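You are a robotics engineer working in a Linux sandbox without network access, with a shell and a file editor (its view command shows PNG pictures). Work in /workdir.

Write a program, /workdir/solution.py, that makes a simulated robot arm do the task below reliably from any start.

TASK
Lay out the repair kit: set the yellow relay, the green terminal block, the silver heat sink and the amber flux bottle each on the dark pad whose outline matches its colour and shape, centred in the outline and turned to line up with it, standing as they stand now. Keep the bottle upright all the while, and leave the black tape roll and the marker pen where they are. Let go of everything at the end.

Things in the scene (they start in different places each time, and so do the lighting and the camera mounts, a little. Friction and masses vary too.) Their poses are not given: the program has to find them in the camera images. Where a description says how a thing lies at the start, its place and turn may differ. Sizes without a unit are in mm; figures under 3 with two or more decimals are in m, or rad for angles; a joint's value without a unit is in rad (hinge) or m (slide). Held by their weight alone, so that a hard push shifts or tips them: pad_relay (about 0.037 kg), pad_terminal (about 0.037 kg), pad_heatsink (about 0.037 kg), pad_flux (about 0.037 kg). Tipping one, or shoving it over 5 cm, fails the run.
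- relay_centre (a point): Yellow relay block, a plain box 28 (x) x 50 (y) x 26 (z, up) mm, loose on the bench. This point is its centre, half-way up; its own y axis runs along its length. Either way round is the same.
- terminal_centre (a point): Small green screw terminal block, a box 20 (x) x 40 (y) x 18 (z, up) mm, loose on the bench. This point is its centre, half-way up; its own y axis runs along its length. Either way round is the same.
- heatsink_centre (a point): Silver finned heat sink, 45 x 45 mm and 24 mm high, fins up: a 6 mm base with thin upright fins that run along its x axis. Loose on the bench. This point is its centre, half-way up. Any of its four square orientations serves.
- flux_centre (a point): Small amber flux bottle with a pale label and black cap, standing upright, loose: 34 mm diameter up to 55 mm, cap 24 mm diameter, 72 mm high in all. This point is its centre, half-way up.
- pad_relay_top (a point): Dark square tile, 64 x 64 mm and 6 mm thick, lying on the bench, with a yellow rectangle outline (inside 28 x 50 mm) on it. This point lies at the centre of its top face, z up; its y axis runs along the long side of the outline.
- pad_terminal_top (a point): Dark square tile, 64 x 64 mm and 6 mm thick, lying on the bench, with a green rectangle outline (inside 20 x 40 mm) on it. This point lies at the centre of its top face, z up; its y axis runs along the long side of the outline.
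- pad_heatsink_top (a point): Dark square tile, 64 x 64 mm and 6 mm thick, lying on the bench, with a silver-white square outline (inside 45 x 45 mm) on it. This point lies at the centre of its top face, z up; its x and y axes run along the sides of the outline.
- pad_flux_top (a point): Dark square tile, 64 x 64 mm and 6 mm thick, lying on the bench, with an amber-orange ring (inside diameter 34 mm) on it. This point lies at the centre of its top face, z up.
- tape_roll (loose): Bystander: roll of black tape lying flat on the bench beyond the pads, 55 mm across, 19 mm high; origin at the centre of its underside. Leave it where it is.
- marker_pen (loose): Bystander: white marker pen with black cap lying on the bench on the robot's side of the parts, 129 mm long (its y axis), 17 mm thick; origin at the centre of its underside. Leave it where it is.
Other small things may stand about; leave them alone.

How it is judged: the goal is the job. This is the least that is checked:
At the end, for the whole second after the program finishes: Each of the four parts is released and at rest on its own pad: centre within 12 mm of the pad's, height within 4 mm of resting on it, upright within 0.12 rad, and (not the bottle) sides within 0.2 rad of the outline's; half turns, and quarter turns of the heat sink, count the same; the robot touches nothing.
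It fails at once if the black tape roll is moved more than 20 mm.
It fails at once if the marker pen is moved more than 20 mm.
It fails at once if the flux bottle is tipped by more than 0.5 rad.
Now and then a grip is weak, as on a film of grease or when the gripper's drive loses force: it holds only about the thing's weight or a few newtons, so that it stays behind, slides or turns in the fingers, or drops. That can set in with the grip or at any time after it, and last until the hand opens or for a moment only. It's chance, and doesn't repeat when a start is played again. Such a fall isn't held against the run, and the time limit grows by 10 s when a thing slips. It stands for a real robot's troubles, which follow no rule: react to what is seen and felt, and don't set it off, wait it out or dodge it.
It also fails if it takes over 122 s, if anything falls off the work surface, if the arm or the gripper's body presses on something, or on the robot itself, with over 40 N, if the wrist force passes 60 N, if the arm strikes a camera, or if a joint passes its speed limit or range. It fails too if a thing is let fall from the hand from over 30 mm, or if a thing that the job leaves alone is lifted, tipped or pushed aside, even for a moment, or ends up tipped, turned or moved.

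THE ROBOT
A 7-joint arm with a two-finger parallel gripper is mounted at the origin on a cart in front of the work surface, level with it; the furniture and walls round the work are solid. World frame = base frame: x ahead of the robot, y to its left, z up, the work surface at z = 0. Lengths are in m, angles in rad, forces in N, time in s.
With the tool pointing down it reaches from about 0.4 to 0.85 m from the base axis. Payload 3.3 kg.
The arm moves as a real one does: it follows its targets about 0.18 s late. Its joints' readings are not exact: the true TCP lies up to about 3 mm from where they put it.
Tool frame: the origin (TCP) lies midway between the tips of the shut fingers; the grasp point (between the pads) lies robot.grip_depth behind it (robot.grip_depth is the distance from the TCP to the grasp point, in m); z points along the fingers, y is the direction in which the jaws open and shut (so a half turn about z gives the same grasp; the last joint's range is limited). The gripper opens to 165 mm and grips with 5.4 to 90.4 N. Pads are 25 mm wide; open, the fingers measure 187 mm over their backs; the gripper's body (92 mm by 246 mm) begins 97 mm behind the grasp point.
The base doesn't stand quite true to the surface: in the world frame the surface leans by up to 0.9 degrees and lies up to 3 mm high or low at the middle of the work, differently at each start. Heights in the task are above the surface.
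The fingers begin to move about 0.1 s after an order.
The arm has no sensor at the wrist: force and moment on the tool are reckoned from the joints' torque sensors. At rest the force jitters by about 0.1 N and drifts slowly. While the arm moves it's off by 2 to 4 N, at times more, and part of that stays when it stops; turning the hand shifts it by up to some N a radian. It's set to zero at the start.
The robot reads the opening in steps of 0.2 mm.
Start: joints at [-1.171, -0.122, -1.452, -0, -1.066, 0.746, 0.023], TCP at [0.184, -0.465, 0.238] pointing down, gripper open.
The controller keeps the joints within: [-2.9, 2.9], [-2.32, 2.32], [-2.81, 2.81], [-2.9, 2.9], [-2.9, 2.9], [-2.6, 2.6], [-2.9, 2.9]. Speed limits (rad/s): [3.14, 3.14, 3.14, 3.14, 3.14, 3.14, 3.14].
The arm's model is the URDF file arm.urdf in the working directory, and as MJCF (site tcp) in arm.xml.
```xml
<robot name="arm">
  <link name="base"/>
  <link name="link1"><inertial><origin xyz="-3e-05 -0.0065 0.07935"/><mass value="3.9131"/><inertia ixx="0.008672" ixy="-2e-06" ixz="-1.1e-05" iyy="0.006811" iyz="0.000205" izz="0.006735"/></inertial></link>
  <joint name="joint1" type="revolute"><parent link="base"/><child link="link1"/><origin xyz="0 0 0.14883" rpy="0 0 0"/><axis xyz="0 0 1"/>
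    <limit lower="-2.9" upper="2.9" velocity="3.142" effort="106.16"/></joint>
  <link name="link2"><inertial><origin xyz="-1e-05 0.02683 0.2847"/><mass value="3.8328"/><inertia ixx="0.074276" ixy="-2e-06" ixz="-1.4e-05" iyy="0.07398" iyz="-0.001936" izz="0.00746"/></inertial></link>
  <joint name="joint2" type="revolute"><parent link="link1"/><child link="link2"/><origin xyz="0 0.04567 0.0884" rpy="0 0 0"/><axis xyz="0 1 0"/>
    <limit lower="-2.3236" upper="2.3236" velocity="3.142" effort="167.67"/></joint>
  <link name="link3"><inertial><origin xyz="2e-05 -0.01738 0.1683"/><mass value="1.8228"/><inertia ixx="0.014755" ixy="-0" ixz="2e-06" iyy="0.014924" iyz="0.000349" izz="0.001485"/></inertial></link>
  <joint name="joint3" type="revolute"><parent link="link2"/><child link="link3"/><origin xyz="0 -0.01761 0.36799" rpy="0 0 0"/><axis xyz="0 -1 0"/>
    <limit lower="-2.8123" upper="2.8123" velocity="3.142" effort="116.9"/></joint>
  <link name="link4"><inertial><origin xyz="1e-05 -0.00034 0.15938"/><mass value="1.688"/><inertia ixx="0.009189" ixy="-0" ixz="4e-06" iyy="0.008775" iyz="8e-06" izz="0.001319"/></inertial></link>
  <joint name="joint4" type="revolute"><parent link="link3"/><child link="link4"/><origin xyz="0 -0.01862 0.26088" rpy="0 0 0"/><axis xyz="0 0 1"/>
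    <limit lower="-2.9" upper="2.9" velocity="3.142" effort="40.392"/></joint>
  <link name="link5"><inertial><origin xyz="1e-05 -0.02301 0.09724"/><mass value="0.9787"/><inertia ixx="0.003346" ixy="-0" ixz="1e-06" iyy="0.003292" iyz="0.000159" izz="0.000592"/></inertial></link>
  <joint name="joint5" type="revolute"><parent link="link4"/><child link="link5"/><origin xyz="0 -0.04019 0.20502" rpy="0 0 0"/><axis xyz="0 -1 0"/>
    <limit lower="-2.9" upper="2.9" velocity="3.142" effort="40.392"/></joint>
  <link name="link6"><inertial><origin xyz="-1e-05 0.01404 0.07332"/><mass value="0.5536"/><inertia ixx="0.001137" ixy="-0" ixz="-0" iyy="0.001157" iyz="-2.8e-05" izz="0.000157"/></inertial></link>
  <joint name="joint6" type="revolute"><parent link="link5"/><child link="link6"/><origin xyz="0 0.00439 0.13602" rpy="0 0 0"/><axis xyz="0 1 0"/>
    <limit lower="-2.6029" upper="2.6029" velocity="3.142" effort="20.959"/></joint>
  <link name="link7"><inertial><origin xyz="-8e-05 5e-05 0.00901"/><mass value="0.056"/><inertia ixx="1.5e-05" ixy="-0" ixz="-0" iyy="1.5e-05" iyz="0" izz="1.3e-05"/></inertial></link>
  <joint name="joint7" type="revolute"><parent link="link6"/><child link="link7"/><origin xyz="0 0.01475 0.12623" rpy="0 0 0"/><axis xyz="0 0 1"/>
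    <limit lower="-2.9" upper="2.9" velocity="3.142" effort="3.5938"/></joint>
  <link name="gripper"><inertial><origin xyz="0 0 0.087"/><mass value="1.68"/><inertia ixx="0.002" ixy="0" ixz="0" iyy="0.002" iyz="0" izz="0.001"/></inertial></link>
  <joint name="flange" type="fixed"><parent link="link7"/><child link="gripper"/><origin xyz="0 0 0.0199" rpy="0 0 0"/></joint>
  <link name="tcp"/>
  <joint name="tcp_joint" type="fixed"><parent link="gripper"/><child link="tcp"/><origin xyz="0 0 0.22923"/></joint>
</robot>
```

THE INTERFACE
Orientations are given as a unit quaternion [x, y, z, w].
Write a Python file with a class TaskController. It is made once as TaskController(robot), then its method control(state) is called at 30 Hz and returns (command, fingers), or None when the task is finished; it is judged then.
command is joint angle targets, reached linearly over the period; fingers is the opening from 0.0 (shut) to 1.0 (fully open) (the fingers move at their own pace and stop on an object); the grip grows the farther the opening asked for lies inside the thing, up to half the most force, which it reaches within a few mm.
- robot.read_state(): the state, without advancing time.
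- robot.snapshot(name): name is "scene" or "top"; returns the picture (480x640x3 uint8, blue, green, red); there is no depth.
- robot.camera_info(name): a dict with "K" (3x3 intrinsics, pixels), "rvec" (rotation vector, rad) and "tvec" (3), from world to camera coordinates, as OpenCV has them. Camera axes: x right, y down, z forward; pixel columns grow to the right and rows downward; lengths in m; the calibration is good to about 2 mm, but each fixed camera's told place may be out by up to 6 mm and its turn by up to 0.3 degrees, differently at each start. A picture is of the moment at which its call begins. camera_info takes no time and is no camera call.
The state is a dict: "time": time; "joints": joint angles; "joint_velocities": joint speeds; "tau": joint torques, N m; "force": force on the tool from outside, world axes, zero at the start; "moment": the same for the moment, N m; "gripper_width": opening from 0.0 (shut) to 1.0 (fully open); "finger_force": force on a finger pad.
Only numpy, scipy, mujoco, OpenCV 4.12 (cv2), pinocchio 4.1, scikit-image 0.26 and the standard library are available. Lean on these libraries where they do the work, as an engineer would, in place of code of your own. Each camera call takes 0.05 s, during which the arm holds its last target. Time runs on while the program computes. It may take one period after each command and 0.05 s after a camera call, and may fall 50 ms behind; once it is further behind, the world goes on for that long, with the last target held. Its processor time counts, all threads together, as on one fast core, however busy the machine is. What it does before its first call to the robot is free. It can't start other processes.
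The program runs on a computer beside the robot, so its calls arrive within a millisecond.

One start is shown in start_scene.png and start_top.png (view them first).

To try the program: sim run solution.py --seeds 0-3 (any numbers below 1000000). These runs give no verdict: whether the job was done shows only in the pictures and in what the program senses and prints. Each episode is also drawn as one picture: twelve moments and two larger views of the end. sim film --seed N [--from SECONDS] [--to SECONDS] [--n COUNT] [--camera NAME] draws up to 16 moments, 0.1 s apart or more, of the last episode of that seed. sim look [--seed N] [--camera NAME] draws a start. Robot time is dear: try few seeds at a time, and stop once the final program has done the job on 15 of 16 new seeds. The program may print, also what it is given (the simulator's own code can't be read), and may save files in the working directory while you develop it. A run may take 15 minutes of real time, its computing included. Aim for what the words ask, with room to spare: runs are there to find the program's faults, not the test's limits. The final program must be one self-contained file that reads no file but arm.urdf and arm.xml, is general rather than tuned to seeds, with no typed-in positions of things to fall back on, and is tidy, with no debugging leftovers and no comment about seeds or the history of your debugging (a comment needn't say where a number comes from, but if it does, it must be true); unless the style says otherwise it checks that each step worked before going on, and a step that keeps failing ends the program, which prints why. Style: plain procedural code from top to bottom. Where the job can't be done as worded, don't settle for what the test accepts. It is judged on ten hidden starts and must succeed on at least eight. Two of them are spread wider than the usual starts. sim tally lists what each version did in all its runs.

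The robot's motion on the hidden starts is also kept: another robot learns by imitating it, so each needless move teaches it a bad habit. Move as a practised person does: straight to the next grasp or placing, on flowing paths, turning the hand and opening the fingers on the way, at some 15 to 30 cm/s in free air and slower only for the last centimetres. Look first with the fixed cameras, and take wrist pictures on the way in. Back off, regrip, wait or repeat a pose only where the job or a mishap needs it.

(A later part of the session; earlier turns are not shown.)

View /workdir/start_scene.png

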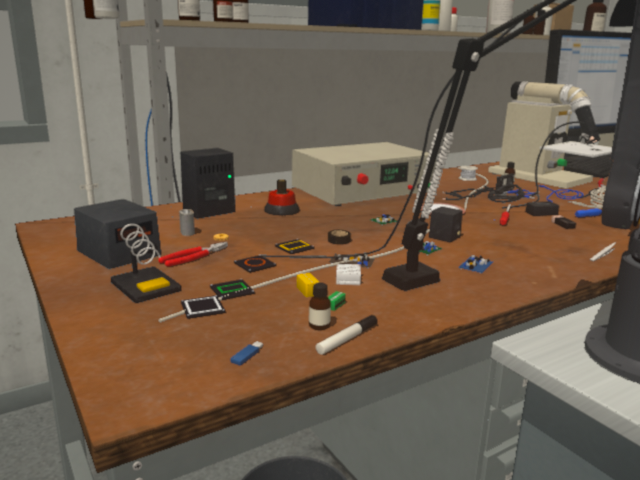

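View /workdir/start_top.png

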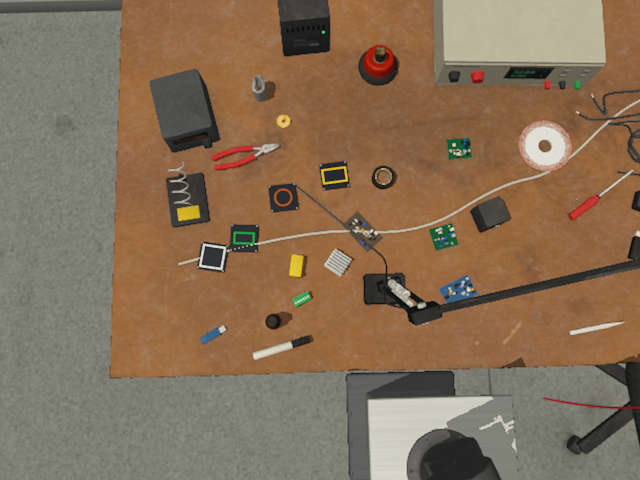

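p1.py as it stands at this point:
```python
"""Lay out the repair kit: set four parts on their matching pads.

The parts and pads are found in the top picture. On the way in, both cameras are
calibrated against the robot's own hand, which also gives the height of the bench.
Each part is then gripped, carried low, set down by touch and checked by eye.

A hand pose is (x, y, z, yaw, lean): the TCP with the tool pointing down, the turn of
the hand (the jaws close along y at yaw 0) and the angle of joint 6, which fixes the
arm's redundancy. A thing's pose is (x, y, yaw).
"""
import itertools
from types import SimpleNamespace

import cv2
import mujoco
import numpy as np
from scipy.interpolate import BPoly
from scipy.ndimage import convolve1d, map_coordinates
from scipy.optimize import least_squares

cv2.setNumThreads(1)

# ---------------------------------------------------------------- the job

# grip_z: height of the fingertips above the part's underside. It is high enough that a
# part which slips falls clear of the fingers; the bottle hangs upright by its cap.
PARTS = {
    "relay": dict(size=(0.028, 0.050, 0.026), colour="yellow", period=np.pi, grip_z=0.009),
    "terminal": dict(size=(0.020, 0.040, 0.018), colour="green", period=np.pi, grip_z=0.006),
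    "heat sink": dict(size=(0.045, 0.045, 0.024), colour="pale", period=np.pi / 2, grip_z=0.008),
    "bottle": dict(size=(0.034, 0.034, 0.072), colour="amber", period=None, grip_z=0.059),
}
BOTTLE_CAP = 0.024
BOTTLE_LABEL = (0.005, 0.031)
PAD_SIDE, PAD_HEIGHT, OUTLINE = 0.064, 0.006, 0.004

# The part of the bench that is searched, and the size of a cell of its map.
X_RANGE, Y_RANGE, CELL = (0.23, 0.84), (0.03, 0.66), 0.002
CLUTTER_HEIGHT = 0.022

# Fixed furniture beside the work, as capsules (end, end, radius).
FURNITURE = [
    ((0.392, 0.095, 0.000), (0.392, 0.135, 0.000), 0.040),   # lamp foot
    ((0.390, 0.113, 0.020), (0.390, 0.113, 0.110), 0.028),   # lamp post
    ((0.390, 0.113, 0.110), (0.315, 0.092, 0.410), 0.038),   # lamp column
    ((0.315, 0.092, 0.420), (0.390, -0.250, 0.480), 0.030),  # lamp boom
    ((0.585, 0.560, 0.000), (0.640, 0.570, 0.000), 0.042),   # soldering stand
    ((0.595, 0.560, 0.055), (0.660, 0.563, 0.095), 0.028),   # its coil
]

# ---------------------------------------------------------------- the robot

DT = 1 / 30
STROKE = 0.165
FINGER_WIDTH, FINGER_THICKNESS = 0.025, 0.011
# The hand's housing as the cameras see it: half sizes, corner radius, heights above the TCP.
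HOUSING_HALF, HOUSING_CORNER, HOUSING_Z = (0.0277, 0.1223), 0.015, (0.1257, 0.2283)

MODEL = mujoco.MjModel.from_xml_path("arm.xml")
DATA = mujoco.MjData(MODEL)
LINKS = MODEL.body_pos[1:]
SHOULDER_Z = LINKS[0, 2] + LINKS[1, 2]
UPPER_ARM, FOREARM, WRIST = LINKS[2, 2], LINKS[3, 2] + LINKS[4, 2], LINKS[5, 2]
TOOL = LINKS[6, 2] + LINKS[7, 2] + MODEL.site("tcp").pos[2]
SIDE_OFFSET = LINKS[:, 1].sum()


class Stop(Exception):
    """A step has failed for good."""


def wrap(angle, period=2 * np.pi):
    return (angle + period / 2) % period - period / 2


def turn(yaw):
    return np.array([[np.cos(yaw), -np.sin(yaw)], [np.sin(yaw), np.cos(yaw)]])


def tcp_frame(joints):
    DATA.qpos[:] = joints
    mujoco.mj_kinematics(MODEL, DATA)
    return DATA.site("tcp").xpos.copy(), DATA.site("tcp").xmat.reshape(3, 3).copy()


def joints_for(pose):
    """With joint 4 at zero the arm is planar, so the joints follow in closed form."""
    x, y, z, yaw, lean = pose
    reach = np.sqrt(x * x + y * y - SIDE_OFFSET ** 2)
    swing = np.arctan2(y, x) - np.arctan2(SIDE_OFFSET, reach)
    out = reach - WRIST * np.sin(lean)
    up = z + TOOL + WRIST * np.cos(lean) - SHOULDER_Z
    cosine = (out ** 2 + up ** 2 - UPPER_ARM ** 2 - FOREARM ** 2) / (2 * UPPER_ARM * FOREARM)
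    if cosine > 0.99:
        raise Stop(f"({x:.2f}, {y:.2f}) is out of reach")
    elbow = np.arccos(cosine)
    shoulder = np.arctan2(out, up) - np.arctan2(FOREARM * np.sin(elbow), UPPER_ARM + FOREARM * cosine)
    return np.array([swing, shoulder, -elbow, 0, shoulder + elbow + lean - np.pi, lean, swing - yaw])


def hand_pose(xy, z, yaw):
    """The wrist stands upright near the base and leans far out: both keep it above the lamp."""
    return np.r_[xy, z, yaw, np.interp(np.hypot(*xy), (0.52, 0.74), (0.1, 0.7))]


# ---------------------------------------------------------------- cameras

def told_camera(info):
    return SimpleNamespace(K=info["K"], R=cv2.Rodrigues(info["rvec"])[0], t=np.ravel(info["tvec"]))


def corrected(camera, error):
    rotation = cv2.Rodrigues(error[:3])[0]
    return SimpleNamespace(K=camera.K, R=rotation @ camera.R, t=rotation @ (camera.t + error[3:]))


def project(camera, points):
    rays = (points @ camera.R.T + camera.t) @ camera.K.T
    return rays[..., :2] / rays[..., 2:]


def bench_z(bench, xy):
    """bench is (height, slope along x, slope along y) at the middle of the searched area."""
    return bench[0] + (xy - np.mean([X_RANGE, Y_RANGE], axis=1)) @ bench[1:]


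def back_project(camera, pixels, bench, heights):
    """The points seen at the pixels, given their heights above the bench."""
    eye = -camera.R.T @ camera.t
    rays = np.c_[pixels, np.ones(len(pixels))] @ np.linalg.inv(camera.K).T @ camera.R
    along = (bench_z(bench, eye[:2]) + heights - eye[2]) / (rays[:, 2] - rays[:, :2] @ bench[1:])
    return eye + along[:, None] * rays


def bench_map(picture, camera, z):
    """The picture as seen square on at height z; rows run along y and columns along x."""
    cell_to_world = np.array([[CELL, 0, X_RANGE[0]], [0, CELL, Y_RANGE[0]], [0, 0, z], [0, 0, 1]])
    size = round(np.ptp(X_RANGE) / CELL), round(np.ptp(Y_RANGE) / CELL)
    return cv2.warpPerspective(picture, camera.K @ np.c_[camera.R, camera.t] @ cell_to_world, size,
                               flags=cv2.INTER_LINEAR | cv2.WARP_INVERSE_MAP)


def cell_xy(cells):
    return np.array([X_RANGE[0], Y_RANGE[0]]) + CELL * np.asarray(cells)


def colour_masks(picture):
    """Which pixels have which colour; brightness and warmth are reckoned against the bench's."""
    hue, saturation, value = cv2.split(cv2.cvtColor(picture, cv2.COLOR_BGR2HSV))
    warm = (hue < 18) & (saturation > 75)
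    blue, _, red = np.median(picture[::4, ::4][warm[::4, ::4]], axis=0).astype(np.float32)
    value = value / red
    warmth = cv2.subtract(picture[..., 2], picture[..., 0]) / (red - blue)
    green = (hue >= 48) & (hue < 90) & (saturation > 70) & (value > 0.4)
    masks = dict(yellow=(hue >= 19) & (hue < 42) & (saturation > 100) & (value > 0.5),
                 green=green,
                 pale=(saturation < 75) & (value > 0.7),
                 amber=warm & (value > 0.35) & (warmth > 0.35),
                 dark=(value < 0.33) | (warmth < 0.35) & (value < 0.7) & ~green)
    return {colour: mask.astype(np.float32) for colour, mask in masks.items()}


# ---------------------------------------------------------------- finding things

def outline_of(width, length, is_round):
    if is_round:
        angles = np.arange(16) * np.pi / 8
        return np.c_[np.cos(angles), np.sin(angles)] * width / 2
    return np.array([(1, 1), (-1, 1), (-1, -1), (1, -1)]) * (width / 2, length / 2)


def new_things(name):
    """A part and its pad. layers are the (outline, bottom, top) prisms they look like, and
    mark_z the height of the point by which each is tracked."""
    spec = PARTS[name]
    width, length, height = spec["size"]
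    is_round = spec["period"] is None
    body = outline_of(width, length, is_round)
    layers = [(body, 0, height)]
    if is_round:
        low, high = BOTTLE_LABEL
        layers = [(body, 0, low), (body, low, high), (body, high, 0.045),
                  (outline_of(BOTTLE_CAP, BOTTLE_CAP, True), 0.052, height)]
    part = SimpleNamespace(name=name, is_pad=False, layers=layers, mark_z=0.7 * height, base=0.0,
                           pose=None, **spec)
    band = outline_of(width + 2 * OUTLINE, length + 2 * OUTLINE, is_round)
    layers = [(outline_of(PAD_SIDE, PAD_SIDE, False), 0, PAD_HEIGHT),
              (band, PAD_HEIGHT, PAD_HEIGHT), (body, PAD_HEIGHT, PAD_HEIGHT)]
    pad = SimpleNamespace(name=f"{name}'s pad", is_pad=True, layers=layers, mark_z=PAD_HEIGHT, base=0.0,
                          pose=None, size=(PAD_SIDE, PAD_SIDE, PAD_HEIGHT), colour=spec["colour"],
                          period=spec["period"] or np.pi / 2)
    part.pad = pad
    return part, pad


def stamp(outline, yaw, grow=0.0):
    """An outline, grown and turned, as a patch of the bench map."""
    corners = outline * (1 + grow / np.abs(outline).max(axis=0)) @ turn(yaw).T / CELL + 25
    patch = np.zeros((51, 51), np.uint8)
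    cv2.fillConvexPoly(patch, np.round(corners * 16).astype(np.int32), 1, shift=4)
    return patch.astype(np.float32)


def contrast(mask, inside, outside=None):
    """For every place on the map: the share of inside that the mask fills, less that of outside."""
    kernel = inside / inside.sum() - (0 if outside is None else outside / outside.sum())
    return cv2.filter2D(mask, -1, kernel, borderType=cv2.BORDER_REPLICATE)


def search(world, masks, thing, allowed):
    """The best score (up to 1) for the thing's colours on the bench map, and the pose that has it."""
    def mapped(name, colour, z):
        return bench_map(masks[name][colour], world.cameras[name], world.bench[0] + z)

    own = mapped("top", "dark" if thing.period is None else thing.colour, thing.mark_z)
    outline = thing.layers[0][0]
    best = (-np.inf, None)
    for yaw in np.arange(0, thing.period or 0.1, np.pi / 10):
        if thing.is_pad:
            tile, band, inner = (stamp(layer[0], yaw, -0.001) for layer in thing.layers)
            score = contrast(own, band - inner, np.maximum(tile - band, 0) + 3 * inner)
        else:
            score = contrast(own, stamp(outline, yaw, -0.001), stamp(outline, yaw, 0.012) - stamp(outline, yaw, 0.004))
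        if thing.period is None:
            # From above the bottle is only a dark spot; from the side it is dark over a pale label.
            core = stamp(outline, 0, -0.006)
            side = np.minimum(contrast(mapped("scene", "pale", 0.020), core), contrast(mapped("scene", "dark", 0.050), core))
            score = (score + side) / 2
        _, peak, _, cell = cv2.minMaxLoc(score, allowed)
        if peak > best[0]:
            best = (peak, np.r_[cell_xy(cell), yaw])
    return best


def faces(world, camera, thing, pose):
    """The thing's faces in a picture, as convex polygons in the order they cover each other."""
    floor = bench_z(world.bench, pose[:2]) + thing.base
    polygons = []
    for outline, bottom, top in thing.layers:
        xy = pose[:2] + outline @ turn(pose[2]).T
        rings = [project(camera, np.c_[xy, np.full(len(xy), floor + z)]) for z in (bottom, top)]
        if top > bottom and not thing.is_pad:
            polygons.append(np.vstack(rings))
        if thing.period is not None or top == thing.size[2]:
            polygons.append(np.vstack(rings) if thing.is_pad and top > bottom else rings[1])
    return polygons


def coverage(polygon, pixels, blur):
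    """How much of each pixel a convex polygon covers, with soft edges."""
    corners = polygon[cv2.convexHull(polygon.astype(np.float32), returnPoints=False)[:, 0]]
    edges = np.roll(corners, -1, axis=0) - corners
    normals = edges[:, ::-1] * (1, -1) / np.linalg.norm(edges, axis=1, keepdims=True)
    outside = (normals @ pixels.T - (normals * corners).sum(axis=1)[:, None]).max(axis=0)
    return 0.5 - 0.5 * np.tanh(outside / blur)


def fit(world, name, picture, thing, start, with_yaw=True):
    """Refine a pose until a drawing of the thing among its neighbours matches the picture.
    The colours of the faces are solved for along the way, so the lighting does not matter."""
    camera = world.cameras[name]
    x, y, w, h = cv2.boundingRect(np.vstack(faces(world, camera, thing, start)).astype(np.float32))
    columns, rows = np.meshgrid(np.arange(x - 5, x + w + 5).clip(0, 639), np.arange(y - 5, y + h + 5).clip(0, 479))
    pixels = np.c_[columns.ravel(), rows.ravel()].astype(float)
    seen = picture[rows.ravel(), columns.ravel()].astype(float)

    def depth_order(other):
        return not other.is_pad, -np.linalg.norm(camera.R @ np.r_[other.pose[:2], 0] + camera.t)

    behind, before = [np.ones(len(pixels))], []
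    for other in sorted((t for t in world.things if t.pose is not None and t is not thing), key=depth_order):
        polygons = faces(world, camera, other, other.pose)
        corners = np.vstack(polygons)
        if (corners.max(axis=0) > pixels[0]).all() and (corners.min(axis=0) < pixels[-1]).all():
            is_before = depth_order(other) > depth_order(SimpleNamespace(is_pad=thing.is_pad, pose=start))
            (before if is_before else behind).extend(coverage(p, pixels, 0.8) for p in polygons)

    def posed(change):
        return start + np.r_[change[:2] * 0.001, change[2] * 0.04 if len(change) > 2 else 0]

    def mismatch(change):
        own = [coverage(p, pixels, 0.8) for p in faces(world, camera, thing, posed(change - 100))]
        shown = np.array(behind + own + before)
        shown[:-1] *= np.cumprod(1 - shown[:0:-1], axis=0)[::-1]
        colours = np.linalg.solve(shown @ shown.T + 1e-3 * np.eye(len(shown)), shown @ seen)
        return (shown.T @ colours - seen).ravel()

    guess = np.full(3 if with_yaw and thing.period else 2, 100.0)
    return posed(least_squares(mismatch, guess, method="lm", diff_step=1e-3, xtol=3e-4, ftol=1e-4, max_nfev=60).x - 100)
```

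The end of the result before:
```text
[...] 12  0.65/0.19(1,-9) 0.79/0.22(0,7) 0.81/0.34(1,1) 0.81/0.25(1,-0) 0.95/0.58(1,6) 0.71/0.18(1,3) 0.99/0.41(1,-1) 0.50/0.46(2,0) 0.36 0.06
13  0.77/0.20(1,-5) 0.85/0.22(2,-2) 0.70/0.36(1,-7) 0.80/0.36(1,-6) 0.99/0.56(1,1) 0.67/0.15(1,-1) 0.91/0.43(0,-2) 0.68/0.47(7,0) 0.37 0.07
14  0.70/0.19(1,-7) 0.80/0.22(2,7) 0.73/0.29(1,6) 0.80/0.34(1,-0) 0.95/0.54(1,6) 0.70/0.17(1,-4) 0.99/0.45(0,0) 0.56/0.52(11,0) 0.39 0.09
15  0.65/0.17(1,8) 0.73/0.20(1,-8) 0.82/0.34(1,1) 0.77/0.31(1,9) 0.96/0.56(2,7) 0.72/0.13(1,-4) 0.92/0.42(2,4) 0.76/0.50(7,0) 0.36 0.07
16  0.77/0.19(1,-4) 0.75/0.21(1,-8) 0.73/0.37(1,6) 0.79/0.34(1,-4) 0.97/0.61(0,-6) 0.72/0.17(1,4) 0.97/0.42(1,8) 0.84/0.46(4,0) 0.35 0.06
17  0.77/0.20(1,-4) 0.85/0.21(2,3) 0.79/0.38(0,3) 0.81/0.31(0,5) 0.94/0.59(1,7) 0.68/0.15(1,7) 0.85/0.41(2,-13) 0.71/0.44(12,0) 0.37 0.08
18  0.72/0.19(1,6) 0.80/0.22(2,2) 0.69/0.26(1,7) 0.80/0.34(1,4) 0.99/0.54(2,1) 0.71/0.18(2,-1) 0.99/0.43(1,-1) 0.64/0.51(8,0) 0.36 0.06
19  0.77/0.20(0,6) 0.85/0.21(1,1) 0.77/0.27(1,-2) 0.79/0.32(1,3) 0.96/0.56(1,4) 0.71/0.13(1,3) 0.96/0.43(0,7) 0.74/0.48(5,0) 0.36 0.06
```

```bash
cd /workdir; cat >> p1.py <<'E'


def cell_of(xy):
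    return tuple(np.round((np.asarray(xy[:2]) - cell_xy((0, 0))) / CELL).astype(int))


def open_bench(world):
    """The cells of the bench map on which the furniture neither stands nor is seen from above."""
    free = np.ones_like(bench_map(np.zeros((2, 2), np.uint8), world.cameras["top"], 0))
    for *ends, radius in FURNITURE:
        seen = back_project(world.cameras["top"], project(world.cameras["top"], np.array(ends)), world.bench, 0)
        cv2.line(free, cell_of(seen[0]), cell_of(seen[1]), 0, round(2 * radius / CELL))
    return free


def mark(world, name, picture, thing, start):
    """Fit the thing in one camera's picture; return its pose there and the pixel of its mark."""
    pose = fit(world, name, picture, thing, start, with_yaw=name == "top")
    z = bench_z(world.bench, pose[:2]) + thing.base + thing.mark_z
    return pose, project(world.cameras[name], np.r_[pose[:2], z])


def locate(world, pictures, masks, thing, allowed):
    score, start = search(world, masks, thing, allowed)
    if score < MIN_SCORE:
        raise Stop(f"cannot find the {thing.name}")
    thing.pose, thing.pixel = mark(world, "top", pictures["top"], thing, start)
    return score


def aim_scene_camera(world, masks, things):
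    """Turn the scene camera's model so that the things found from above fall on their colours."""
    camera = world.cameras["scene"]
    agreement = 0
    for thing in things:
        drawing = np.zeros((480, 640), np.float32)
        polygon = np.round(faces(world, camera, thing, thing.pose)[0]).astype(np.int32)
        cv2.fillConvexPoly(drawing, cv2.convexHull(polygon), 1)
        x, y, w, h = cv2.boundingRect(polygon)
        window = cv2.getRectSubPix(masks["dark" if thing.is_pad else thing.colour], (w + 40, h + 40),
                                   (x + (w - 1) / 2, y + (h - 1) / 2))
        agreement = agreement + cv2.matchTemplate(window, drawing[y:y + h, x:x + w], cv2.TM_CCORR)
    right, down = np.array(cv2.minMaxLoc(agreement)[3]) - 20
    world.errors["scene"][:2] += np.array([-down, right]) / camera.K[0, 0]
    world.cameras["scene"] = corrected(world.told["scene"], world.errors["scene"])
MIN_SCORE=.3
E
cat > tv.py <<'E'
from p1 import *
import pickle,time
ims=[];im2=[]
for s in range(20):
    d=pickle.load(open(f'data/s{s}.pkl','rb'))
    C=('top','scene')
    w=SimpleNamespace(cameras={c:told_camera(d[c][1]) for c in C},bench=np.zeros(3),errors={c:np.zeros(6) for c in C}); w.told=dict(w.cameras)
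    pp=[new_things(n) for n in PARTS]; w.things=[p[1] for p in pp]+[p[0] for p in pp]
    pics={c:d[c][0] for c in C}; masks={c:colour_masks(d[c][0]) for c in C}
    allowed=open_bench(w); out=''
    for th in w.things:
        if th.period is None: aim_scene_camera(w,masks['scene'],w.things[:-1])
        sc=locate(w,pics,masks,th,allowed)
        cv2.circle(allowed,cell_of(th.pose),16 if th.is_pad else 10,0,-1)
    cv2.circle(allowed,cell_of(th.pose),20,0,-1);s2,p2=search(w,masks,th,allowed)
    v=cv2.resize(pics['scene'],None,fx=3,fy=3,interpolation=cv2.INTER_CUBIC)
    t=time.process_time()
    for th in w.things:
        p,px=mark(w,'scene',pics['scene'],th,th.pose)
        out+=' (%4.1f,%4.1f)'%tuple(px-project(w.cameras['scene'],np.r_[th.pose[:2],th.mark_z]))
        for f in faces(w,w.cameras['scene'],th,p): cv2.polylines(v,[np.round((cv2.convexHull(f.astype(np.float32))*3+1)*16).astype(np.int32)],True,(255,0,255),1,cv2.LINE_AA,4)
    print(s,'%.2f %.2f'%(sc,s2),p2.round(2),(w.errors['scene'][:2]*560).round(),out,'%.2f'%(time.process_time()-t))
    ims.append(v[620:1070,560:1200])
cv2.imwrite('pics/a.png',np.vstack([np.hstack(ims[i:i+3]) for i in(4,7,10)]))
E
OMP_NUM_THREADS=1 python3 tv.py
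```

View /workdir/pics/a.png

```text
0 0.67 0.46 [0.79 0.5  0.  ] [0. 5.]  (-0.5, 0.0) (-0.1,-0.1) (-1.3, 0.8) (-1.5,-0.1) (-0.2, 0.6) (-0.8,-0.3) (-0.4,-0.5) (-1.3,-1.8) 0.07
1 0.87 0.49 [0.81 0.51 0.  ] [0. 2.]  ( 0.2,-0.8) (-0.2,-0.3) (-0.5, 0.1) (-1.1, 0.8) (-0.9, 0.2) (-1.2,-1.2) (-0.8,-1.2) (-0.6,-3.5) 0.08
2 0.82 0.47 [0.48 0.28 0.  ] [-4.  1.]  (-0.2,-0.1) (-0.6,-0.4) (-0.7,-0.2) (-0.2,-0.0) (-1.0, 1.3) ( 0.1, 0.9) (-1.0, 0.2) (-1.0,-0.7) 0.06
3 0.89 0.43 [0.84 0.5  0.  ] [-1. -5.]  ( 1.1,-0.9) ( 1.1, 0.2) ( 1.6,-1.2) ( 0.5, 0.2) ( 0.9,-0.4) ( 0.7, 0.8) (-0.3, 0.9) (-0.7,-0.6) 0.07
4 0.63 0.52 [0.79 0.51 0.  ] [ 3. -2.]  ( 0.3, 0.7) ( 0.4,-0.0) (-0.4, 0.9) ( 0.0, 1.1) (-0.6, 0.7) ( 0.8,-1.0) ( 0.1,-1.4) ( 0.3,-2.7) 0.07
5 0.88 0.49 [0.77 0.5  0.  ] [ 1. -3.]  ( 0.5,-1.1) ( 0.1,-0.3) (-0.1, 0.7) (-0.0, 0.4) (-0.3, 0.5) ( 0.1,-0.5) (-0.3,-0.5) (-0.4,-2.0) 0.07
6 0.67 0.53 [0.74 0.5  0.  ] [ 3. -4.]  ( 0.7, 0.5) ( 0.9,-0.0) ( 1.3, 1.0) ( 0.8,-0.9) ( 0.3,-0.2) ( 0.9, 0.0) (-0.3,-1.1) ( 0.3,-2.4) 0.08
7 0.84 0.45 [0.8  0.51 0.  ] [-2.  1.]  ( 1.0,-1.0) ( 1.0, 0.4) ( 1.0,-1.3) ( 0.9,-0.3) ( 0.8,-0.7) ( 0.8, 0.8) ( 0.2, 0.9) ( 0.8,-1.1) 0.07
8 0.75 0.46 [0.75 0.5  0.  ] [ 3. -3.]  ( 1.1, 0.5) ( 1.0, 0.5) ( 1.0, 0.4) ( 0.9, 0.3) ( 0.6, 0.9) ( 0.8, 0.3) (-0.2, 0.5) ( 0.6,-1.7) 0.07
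9 0.93 0.50 [0.84 0.51 0.  ] [-2.  3.]  (-0.9, 0.4) (-0.8, 0.6) (-0.7,-0.1) (-0.8, 0.3) ( 0.4, 0.6) ( 0.7,-0.3) (-0.5, 0.2) ( 0.3,-1.7) 0.07
10 0.50 0.49 [0.84 0.39 0.  ] [2. 0.]  ( 0.6,-0.0) ( 1.1, 0.3) ( 1.0,-0.4) ( 0.7, 1.1) (-2.1,-0.2) ( 0.5,-0.2) (-0.3,-1.0) (-0.3,-0.0) 0.07
11 0.73 0.52 [0.83 0.38 0.  ] [-2. -3.]  ( 1.0,-0.8) ( 1.0, 0.2) ( 1.1,-0.4) ( 1.1,-1.1) ( 0.5, 0.4) ( 0.8, 0.3) ( 0.6, 0.2) ( 0.2,-2.6) 0.07
12 0.58 0.42 [0.76 0.51 0.  ] [1. 2.]  ( 0.6,-0.6) ( 0.7, 0.2) ( 0.2,-1.5) ( 0.5,-0.4) ( 1.0, 1.0) ( 0.9, 0.5) ( 0.5,-1.7) ( 0.1,-2.0) 0.08
13 0.69 0.48 [0.83 0.51 0.  ] [1. 3.]  (-0.2, 0.9) ( 0.0, 0.5) ( 0.2,-0.0) (-0.2, 1.0) ( 0.1, 0.7) ( 0.6,-0.2) (-0.4, 0.8) ( 0.6,-1.7) 0.08
14 0.56 0.52 [0.84 0.39 0.  ] [0. 0.]  ( 0.5,-0.5) ( 0.5,-0.8) ( 0.4,-0.3) ( 0.2,-0.8) ( 0.0, 1.2) ( 1.8,-0.4) (-0.3, 0.2) ( 1.3,-2.0) 0.08
15 0.73 0.40 [0.8  0.51 0.  ] [-2.  4.]  ( 0.6,-0.3) (-0.1, 0.6) ( 0.8,-0.9) ( 1.1,-1.2) ( 0.7, 0.5) ( 0.2, 0.6) (-0.7, 0.2) ( 0.6,-2.1) 0.07
16 0.95 0.49 [0.45 0.24 0.  ] [-1. -5.]  ( 1.5, 0.0) ( 1.6, 0.1) ( 0.7, 0.1) ( 1.6, 0.3) ( 0.5, 0.6) ( 0.1, 0.5) ( 0.5, 0.2) ( 0.6,-1.7) 0.07
17 0.75 0.49 [0.84 0.39 0.  ] [ 2. -4.]  ( 0.3, 0.5) ( 1.0, 0.1) (-0.7, 1.1) ( 0.7,-0.9) (-0.1, 0.2) ( 0.6,-1.9) (-0.7,-0.8) (-0.2,-1.7) 0.08
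18 0.67 0.47 [0.77 0.51 0.  ] [0. 5.]  ( 0.2,-0.4) (-0.8,-0.7) (-0.4,-0.9) (-0.3,-0.8) (-0.0, 0.5) ( 0.1, 0.4) (-0.8, 0.8) (-1.5,-1.7) 0.07
19 0.73 0.44 [0.77 0.51 0.  ] [-2.  3.]  (-0.1,-0.9) (-0.3,-0.1) (-0.4,-0.9) (-0.2,-0.7) ( 0.5, 1.1) ( 0.1,-0.4) (-0.1, 0.2) (-0.3,-1.9) 0.07
```

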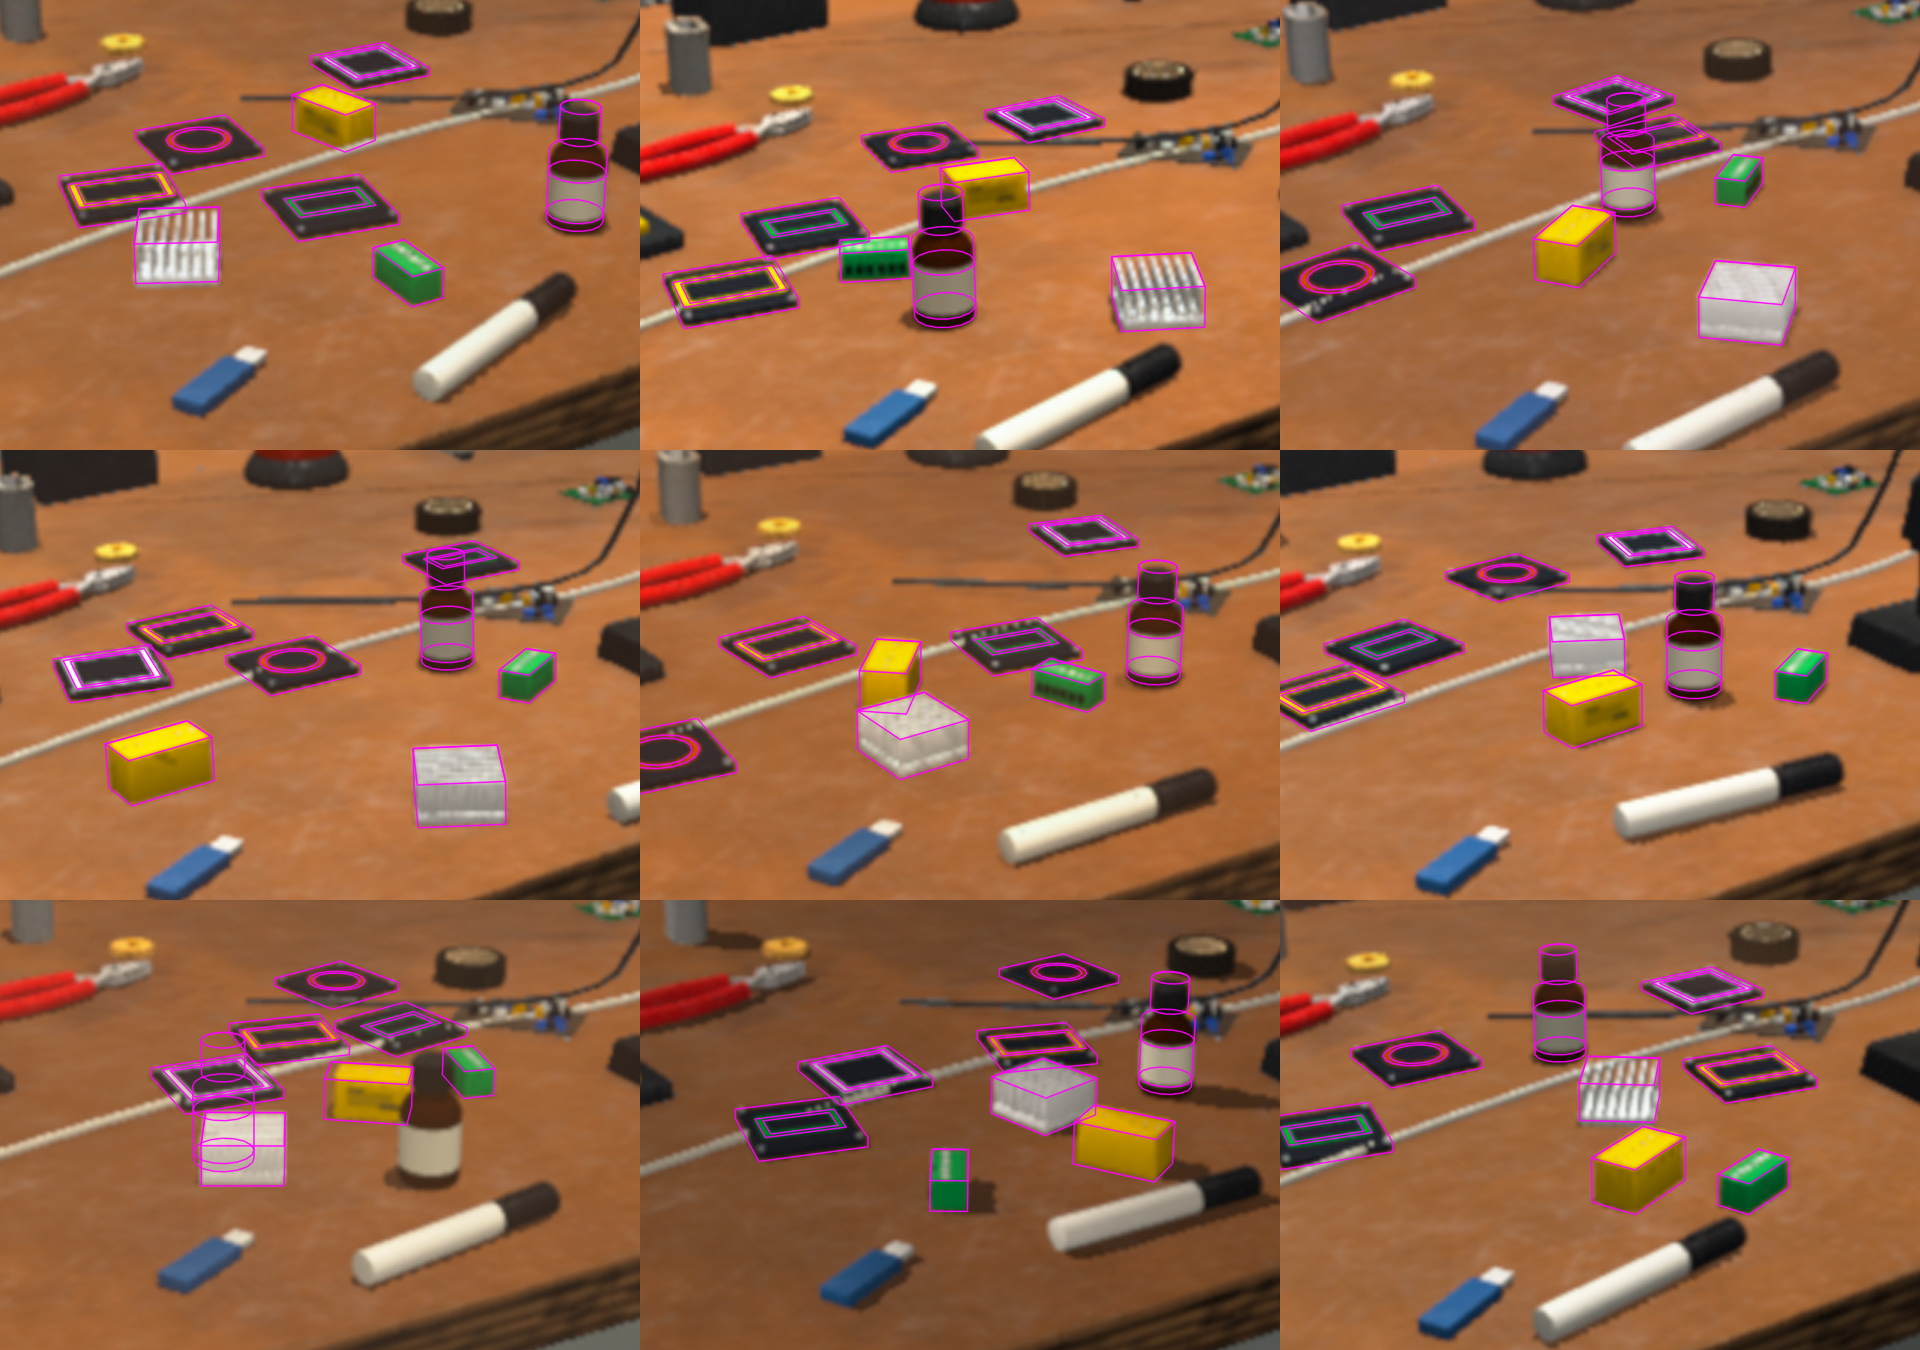

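```bash
cd /workdir; python3 - <<'E'
s=open('p1.py').read()
s=s.replace("""    return {colour: mask.astype(np.float32) for colour, mask in masks.items()}""","""    masks.update(redness=picture[..., 2] / red, blueness=picture[..., 0] / red)
    return {colour: mask.astype(np.float32) for colour, mask in masks.items()}""")
a=s.index('    own = mapped('); b=s.index('        _, peak, _, cell')
s=s[:a]+'''    own = mapped("top", thing.colour if thing.period else "redness", thing.mark_z)
    best = (-np.inf, None)
    for yaw in np.arange(0, thing.period or 0.1, np.pi / 10):
        outline = thing.layers[0][0]
        inside, around = stamp(outline, yaw, -0.001), stamp(outline, yaw, 0.012) - stamp(outline, yaw, 0.004)
        if thing.is_pad:
            band, inner = (stamp(layer[0], yaw, -0.001) for layer in thing.layers[1:])
            score = contrast(own, band - inner, np.maximum(inside - band, 0) + 3 * inner)
        elif thing.period:
            score = contrast(own, inside, around)
        else:
            # From above the bottle is only a dark spot; from the side it is dark over a pale label.
            spot = (contrast(1 - own, inside) + contrast(own, around, inside)) / 2
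            label = contrast(mapped("scene", "blueness", 0.025) - mapped("scene", "blueness", 0.048), inside)
            score = np.sqrt(spot.clip(0) * label.clip(0, 0.4) / 0.4)
'''+s[b:]
s=s.replace("(0.005, 0.031)","(0.008, 0.035)").replace("high, 0.045","high, 0.047")
open('p1.py','w').write(s)
E
OMP_NUM_THREADS=1 python3 tv.py
```

View /workdir/pics/a.png

```text
0 0.81 0.47 [0.6  0.52 0.  ] [0. 5.]  (-0.5, 0.0) (-0.1,-0.1) (-1.3, 0.8) (-1.5,-0.1) (-0.3, 0.6) (-0.8,-0.3) (-0.4,-0.5) (-1.2,-0.1) 0.07
1 0.82 0.52 [0.74 0.51 0.  ] [0. 2.]  ( 0.2,-0.8) (-0.3,-0.3) (-0.5, 0.1) (-1.1, 0.8) (-0.9, 0.2) (-1.2,-1.2) (-0.7,-1.2) (-0.8,-2.0) 0.08
2 0.81 0.54 [0.84 0.51 0.  ] [-4.  1.]  (-0.2,-0.1) (-0.6,-0.4) (-0.7,-0.2) (-0.2,-0.0) (-1.0, 1.3) ( 0.1, 0.9) (-1.0, 0.2) (-1.1, 0.6) 0.06
3 0.81 0.51 [0.6  0.51 0.  ] [-1. -5.]  ( 1.1,-0.9) ( 1.1, 0.2) ( 1.6,-1.2) ( 0.5, 0.3) ( 0.9,-0.4) ( 0.7, 0.8) (-0.3, 0.9) (-0.9, 0.7) 0.08
4 0.82 0.51 [0.59 0.52 0.  ] [ 3. -2.]  ( 0.3, 0.7) ( 0.4,-0.0) (-0.4, 0.9) ( 0.0, 1.1) (-0.6, 0.7) ( 0.8,-1.0) ( 0.1,-1.4) ( 0.2,-1.6) 0.07
5 0.83 0.56 [0.54 0.17 0.  ] [ 1. -3.]  ( 0.5,-1.1) ( 0.1,-0.3) (-0.1, 0.7) (-0.0, 0.4) (-0.3, 0.5) ( 0.1,-0.5) (-0.3,-0.5) (-0.5,-1.1) 0.07
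6 0.74 0.54 [0.29 0.5  0.  ] [ 3. -4.]  ( 0.7, 0.5) ( 0.9,-0.0) ( 1.3, 1.0) ( 0.8,-0.9) ( 0.3,-0.1) ( 0.9, 0.0) (-0.3,-1.1) ( 0.3,-1.0) 0.07
7 0.85 0.50 [0.6  0.52 0.  ] [-2.  1.]  ( 1.0,-1.0) ( 1.0, 0.4) ( 1.0,-1.3) ( 0.9,-0.3) ( 0.8,-0.7) ( 0.8, 0.8) ( 0.2, 0.9) ( 0.7,-0.3) 0.07
8 0.84 0.52 [0.74 0.5  0.  ] [ 3. -3.]  ( 1.1, 0.5) ( 1.0, 0.5) ( 1.0, 0.4) ( 0.9, 0.3) ( 0.6, 0.9) ( 0.8, 0.3) (-0.2, 0.5) ( 0.5,-0.5) 0.06
9 0.82 0.54 [0.6  0.52 0.  ] [-2.  3.]  (-0.9, 0.4) (-0.8, 0.6) (-0.7,-0.1) (-0.8, 0.3) ( 0.4, 0.6) ( 0.7,-0.3) (-0.5, 0.2) ( 0.3,-0.6) 0.06
10 0.73 0.46 [0.76 0.5  0.  ] [2. 0.]  ( 0.6,-0.0) ( 1.1, 0.3) ( 1.0,-0.5) ( 0.7, 1.1) ( 1.2, 0.1) ( 0.5, 0.0) (-0.3,-1.0) ( 1.9,-1.7) 0.07
11 0.81 0.62 [0.48 0.15 0.  ] [-2. -3.]  ( 1.0,-0.8) ( 1.0, 0.2) ( 1.1,-0.4) ( 1.1,-1.1) ( 0.5, 0.4) ( 0.8, 0.3) ( 0.6, 0.2) ( 0.1,-1.3) 0.06
12 0.83 0.54 [0.59 0.52 0.  ] [1. 2.]  ( 0.6,-0.6) ( 0.7, 0.2) ( 0.2,-1.5) ( 0.5,-0.4) ( 1.0, 1.0) ( 0.9, 0.5) ( 0.5,-1.7) ( 0.1,-1.2) 0.07
13 0.74 0.49 [0.6  0.52 0.  ] [1. 3.]  (-0.2, 0.9) ( 0.0, 0.5) ( 0.2,-0.0) (-0.2, 1.0) ( 0.1, 0.8) ( 0.6,-0.2) (-0.4, 0.8) ( 0.4,-0.3) 0.06
14 0.80 0.51 [0.49 0.15 0.  ] [0. 0.]  ( 0.5,-0.5) ( 0.4,-0.8) ( 0.4,-0.3) ( 0.2,-0.8) ( 0.0, 1.2) ( 1.8,-0.5) (-0.3, 0.2) ( 1.0,-0.7) 0.07
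15 0.74 0.49 [0.59 0.52 0.  ] [-2.  4.]  ( 0.6,-0.3) (-0.1, 0.6) ( 0.8,-0.9) ( 1.1,-1.2) ( 0.7, 0.5) ( 0.2, 0.6) (-0.7, 0.2) ( 0.4,-1.0) 0.07
16 0.83 0.53 [0.59 0.51 0.  ] [-1. -5.]  ( 1.5, 0.0) ( 1.6, 0.1) ( 0.7, 0.1) ( 1.6, 0.3) ( 0.5, 0.6) ( 0.1, 0.5) ( 0.5, 0.2) ( 0.5,-0.5) 0.06
17 0.73 0.51 [0.84 0.52 0.  ] [ 2. -4.]  ( 0.3, 0.5) ( 1.0, 0.1) (-0.7, 1.1) ( 0.7,-0.9) (-0.1, 0.2) ( 0.6,-1.9) (-0.7,-0.8) (-0.2,-0.6) 0.07
18 0.83 0.48 [0.59 0.52 0.  ] [0. 5.]  ( 0.2,-0.4) (-0.8,-0.7) (-0.4,-0.9) (-0.3,-0.8) (-0.0, 0.5) ( 0.1, 0.4) (-0.8, 0.8) (-1.5,-0.6) 0.06
19 0.74 0.48 [0.82 0.51 0.  ] [-2.  3.]  (-0.1,-0.9) (-0.3,-0.1) (-0.4,-0.9) (-0.2,-0.7) ( 0.5, 1.1) ( 0.1,-0.4) (-0.1, 0.2) (-0.5,-0.5) 0.06
```

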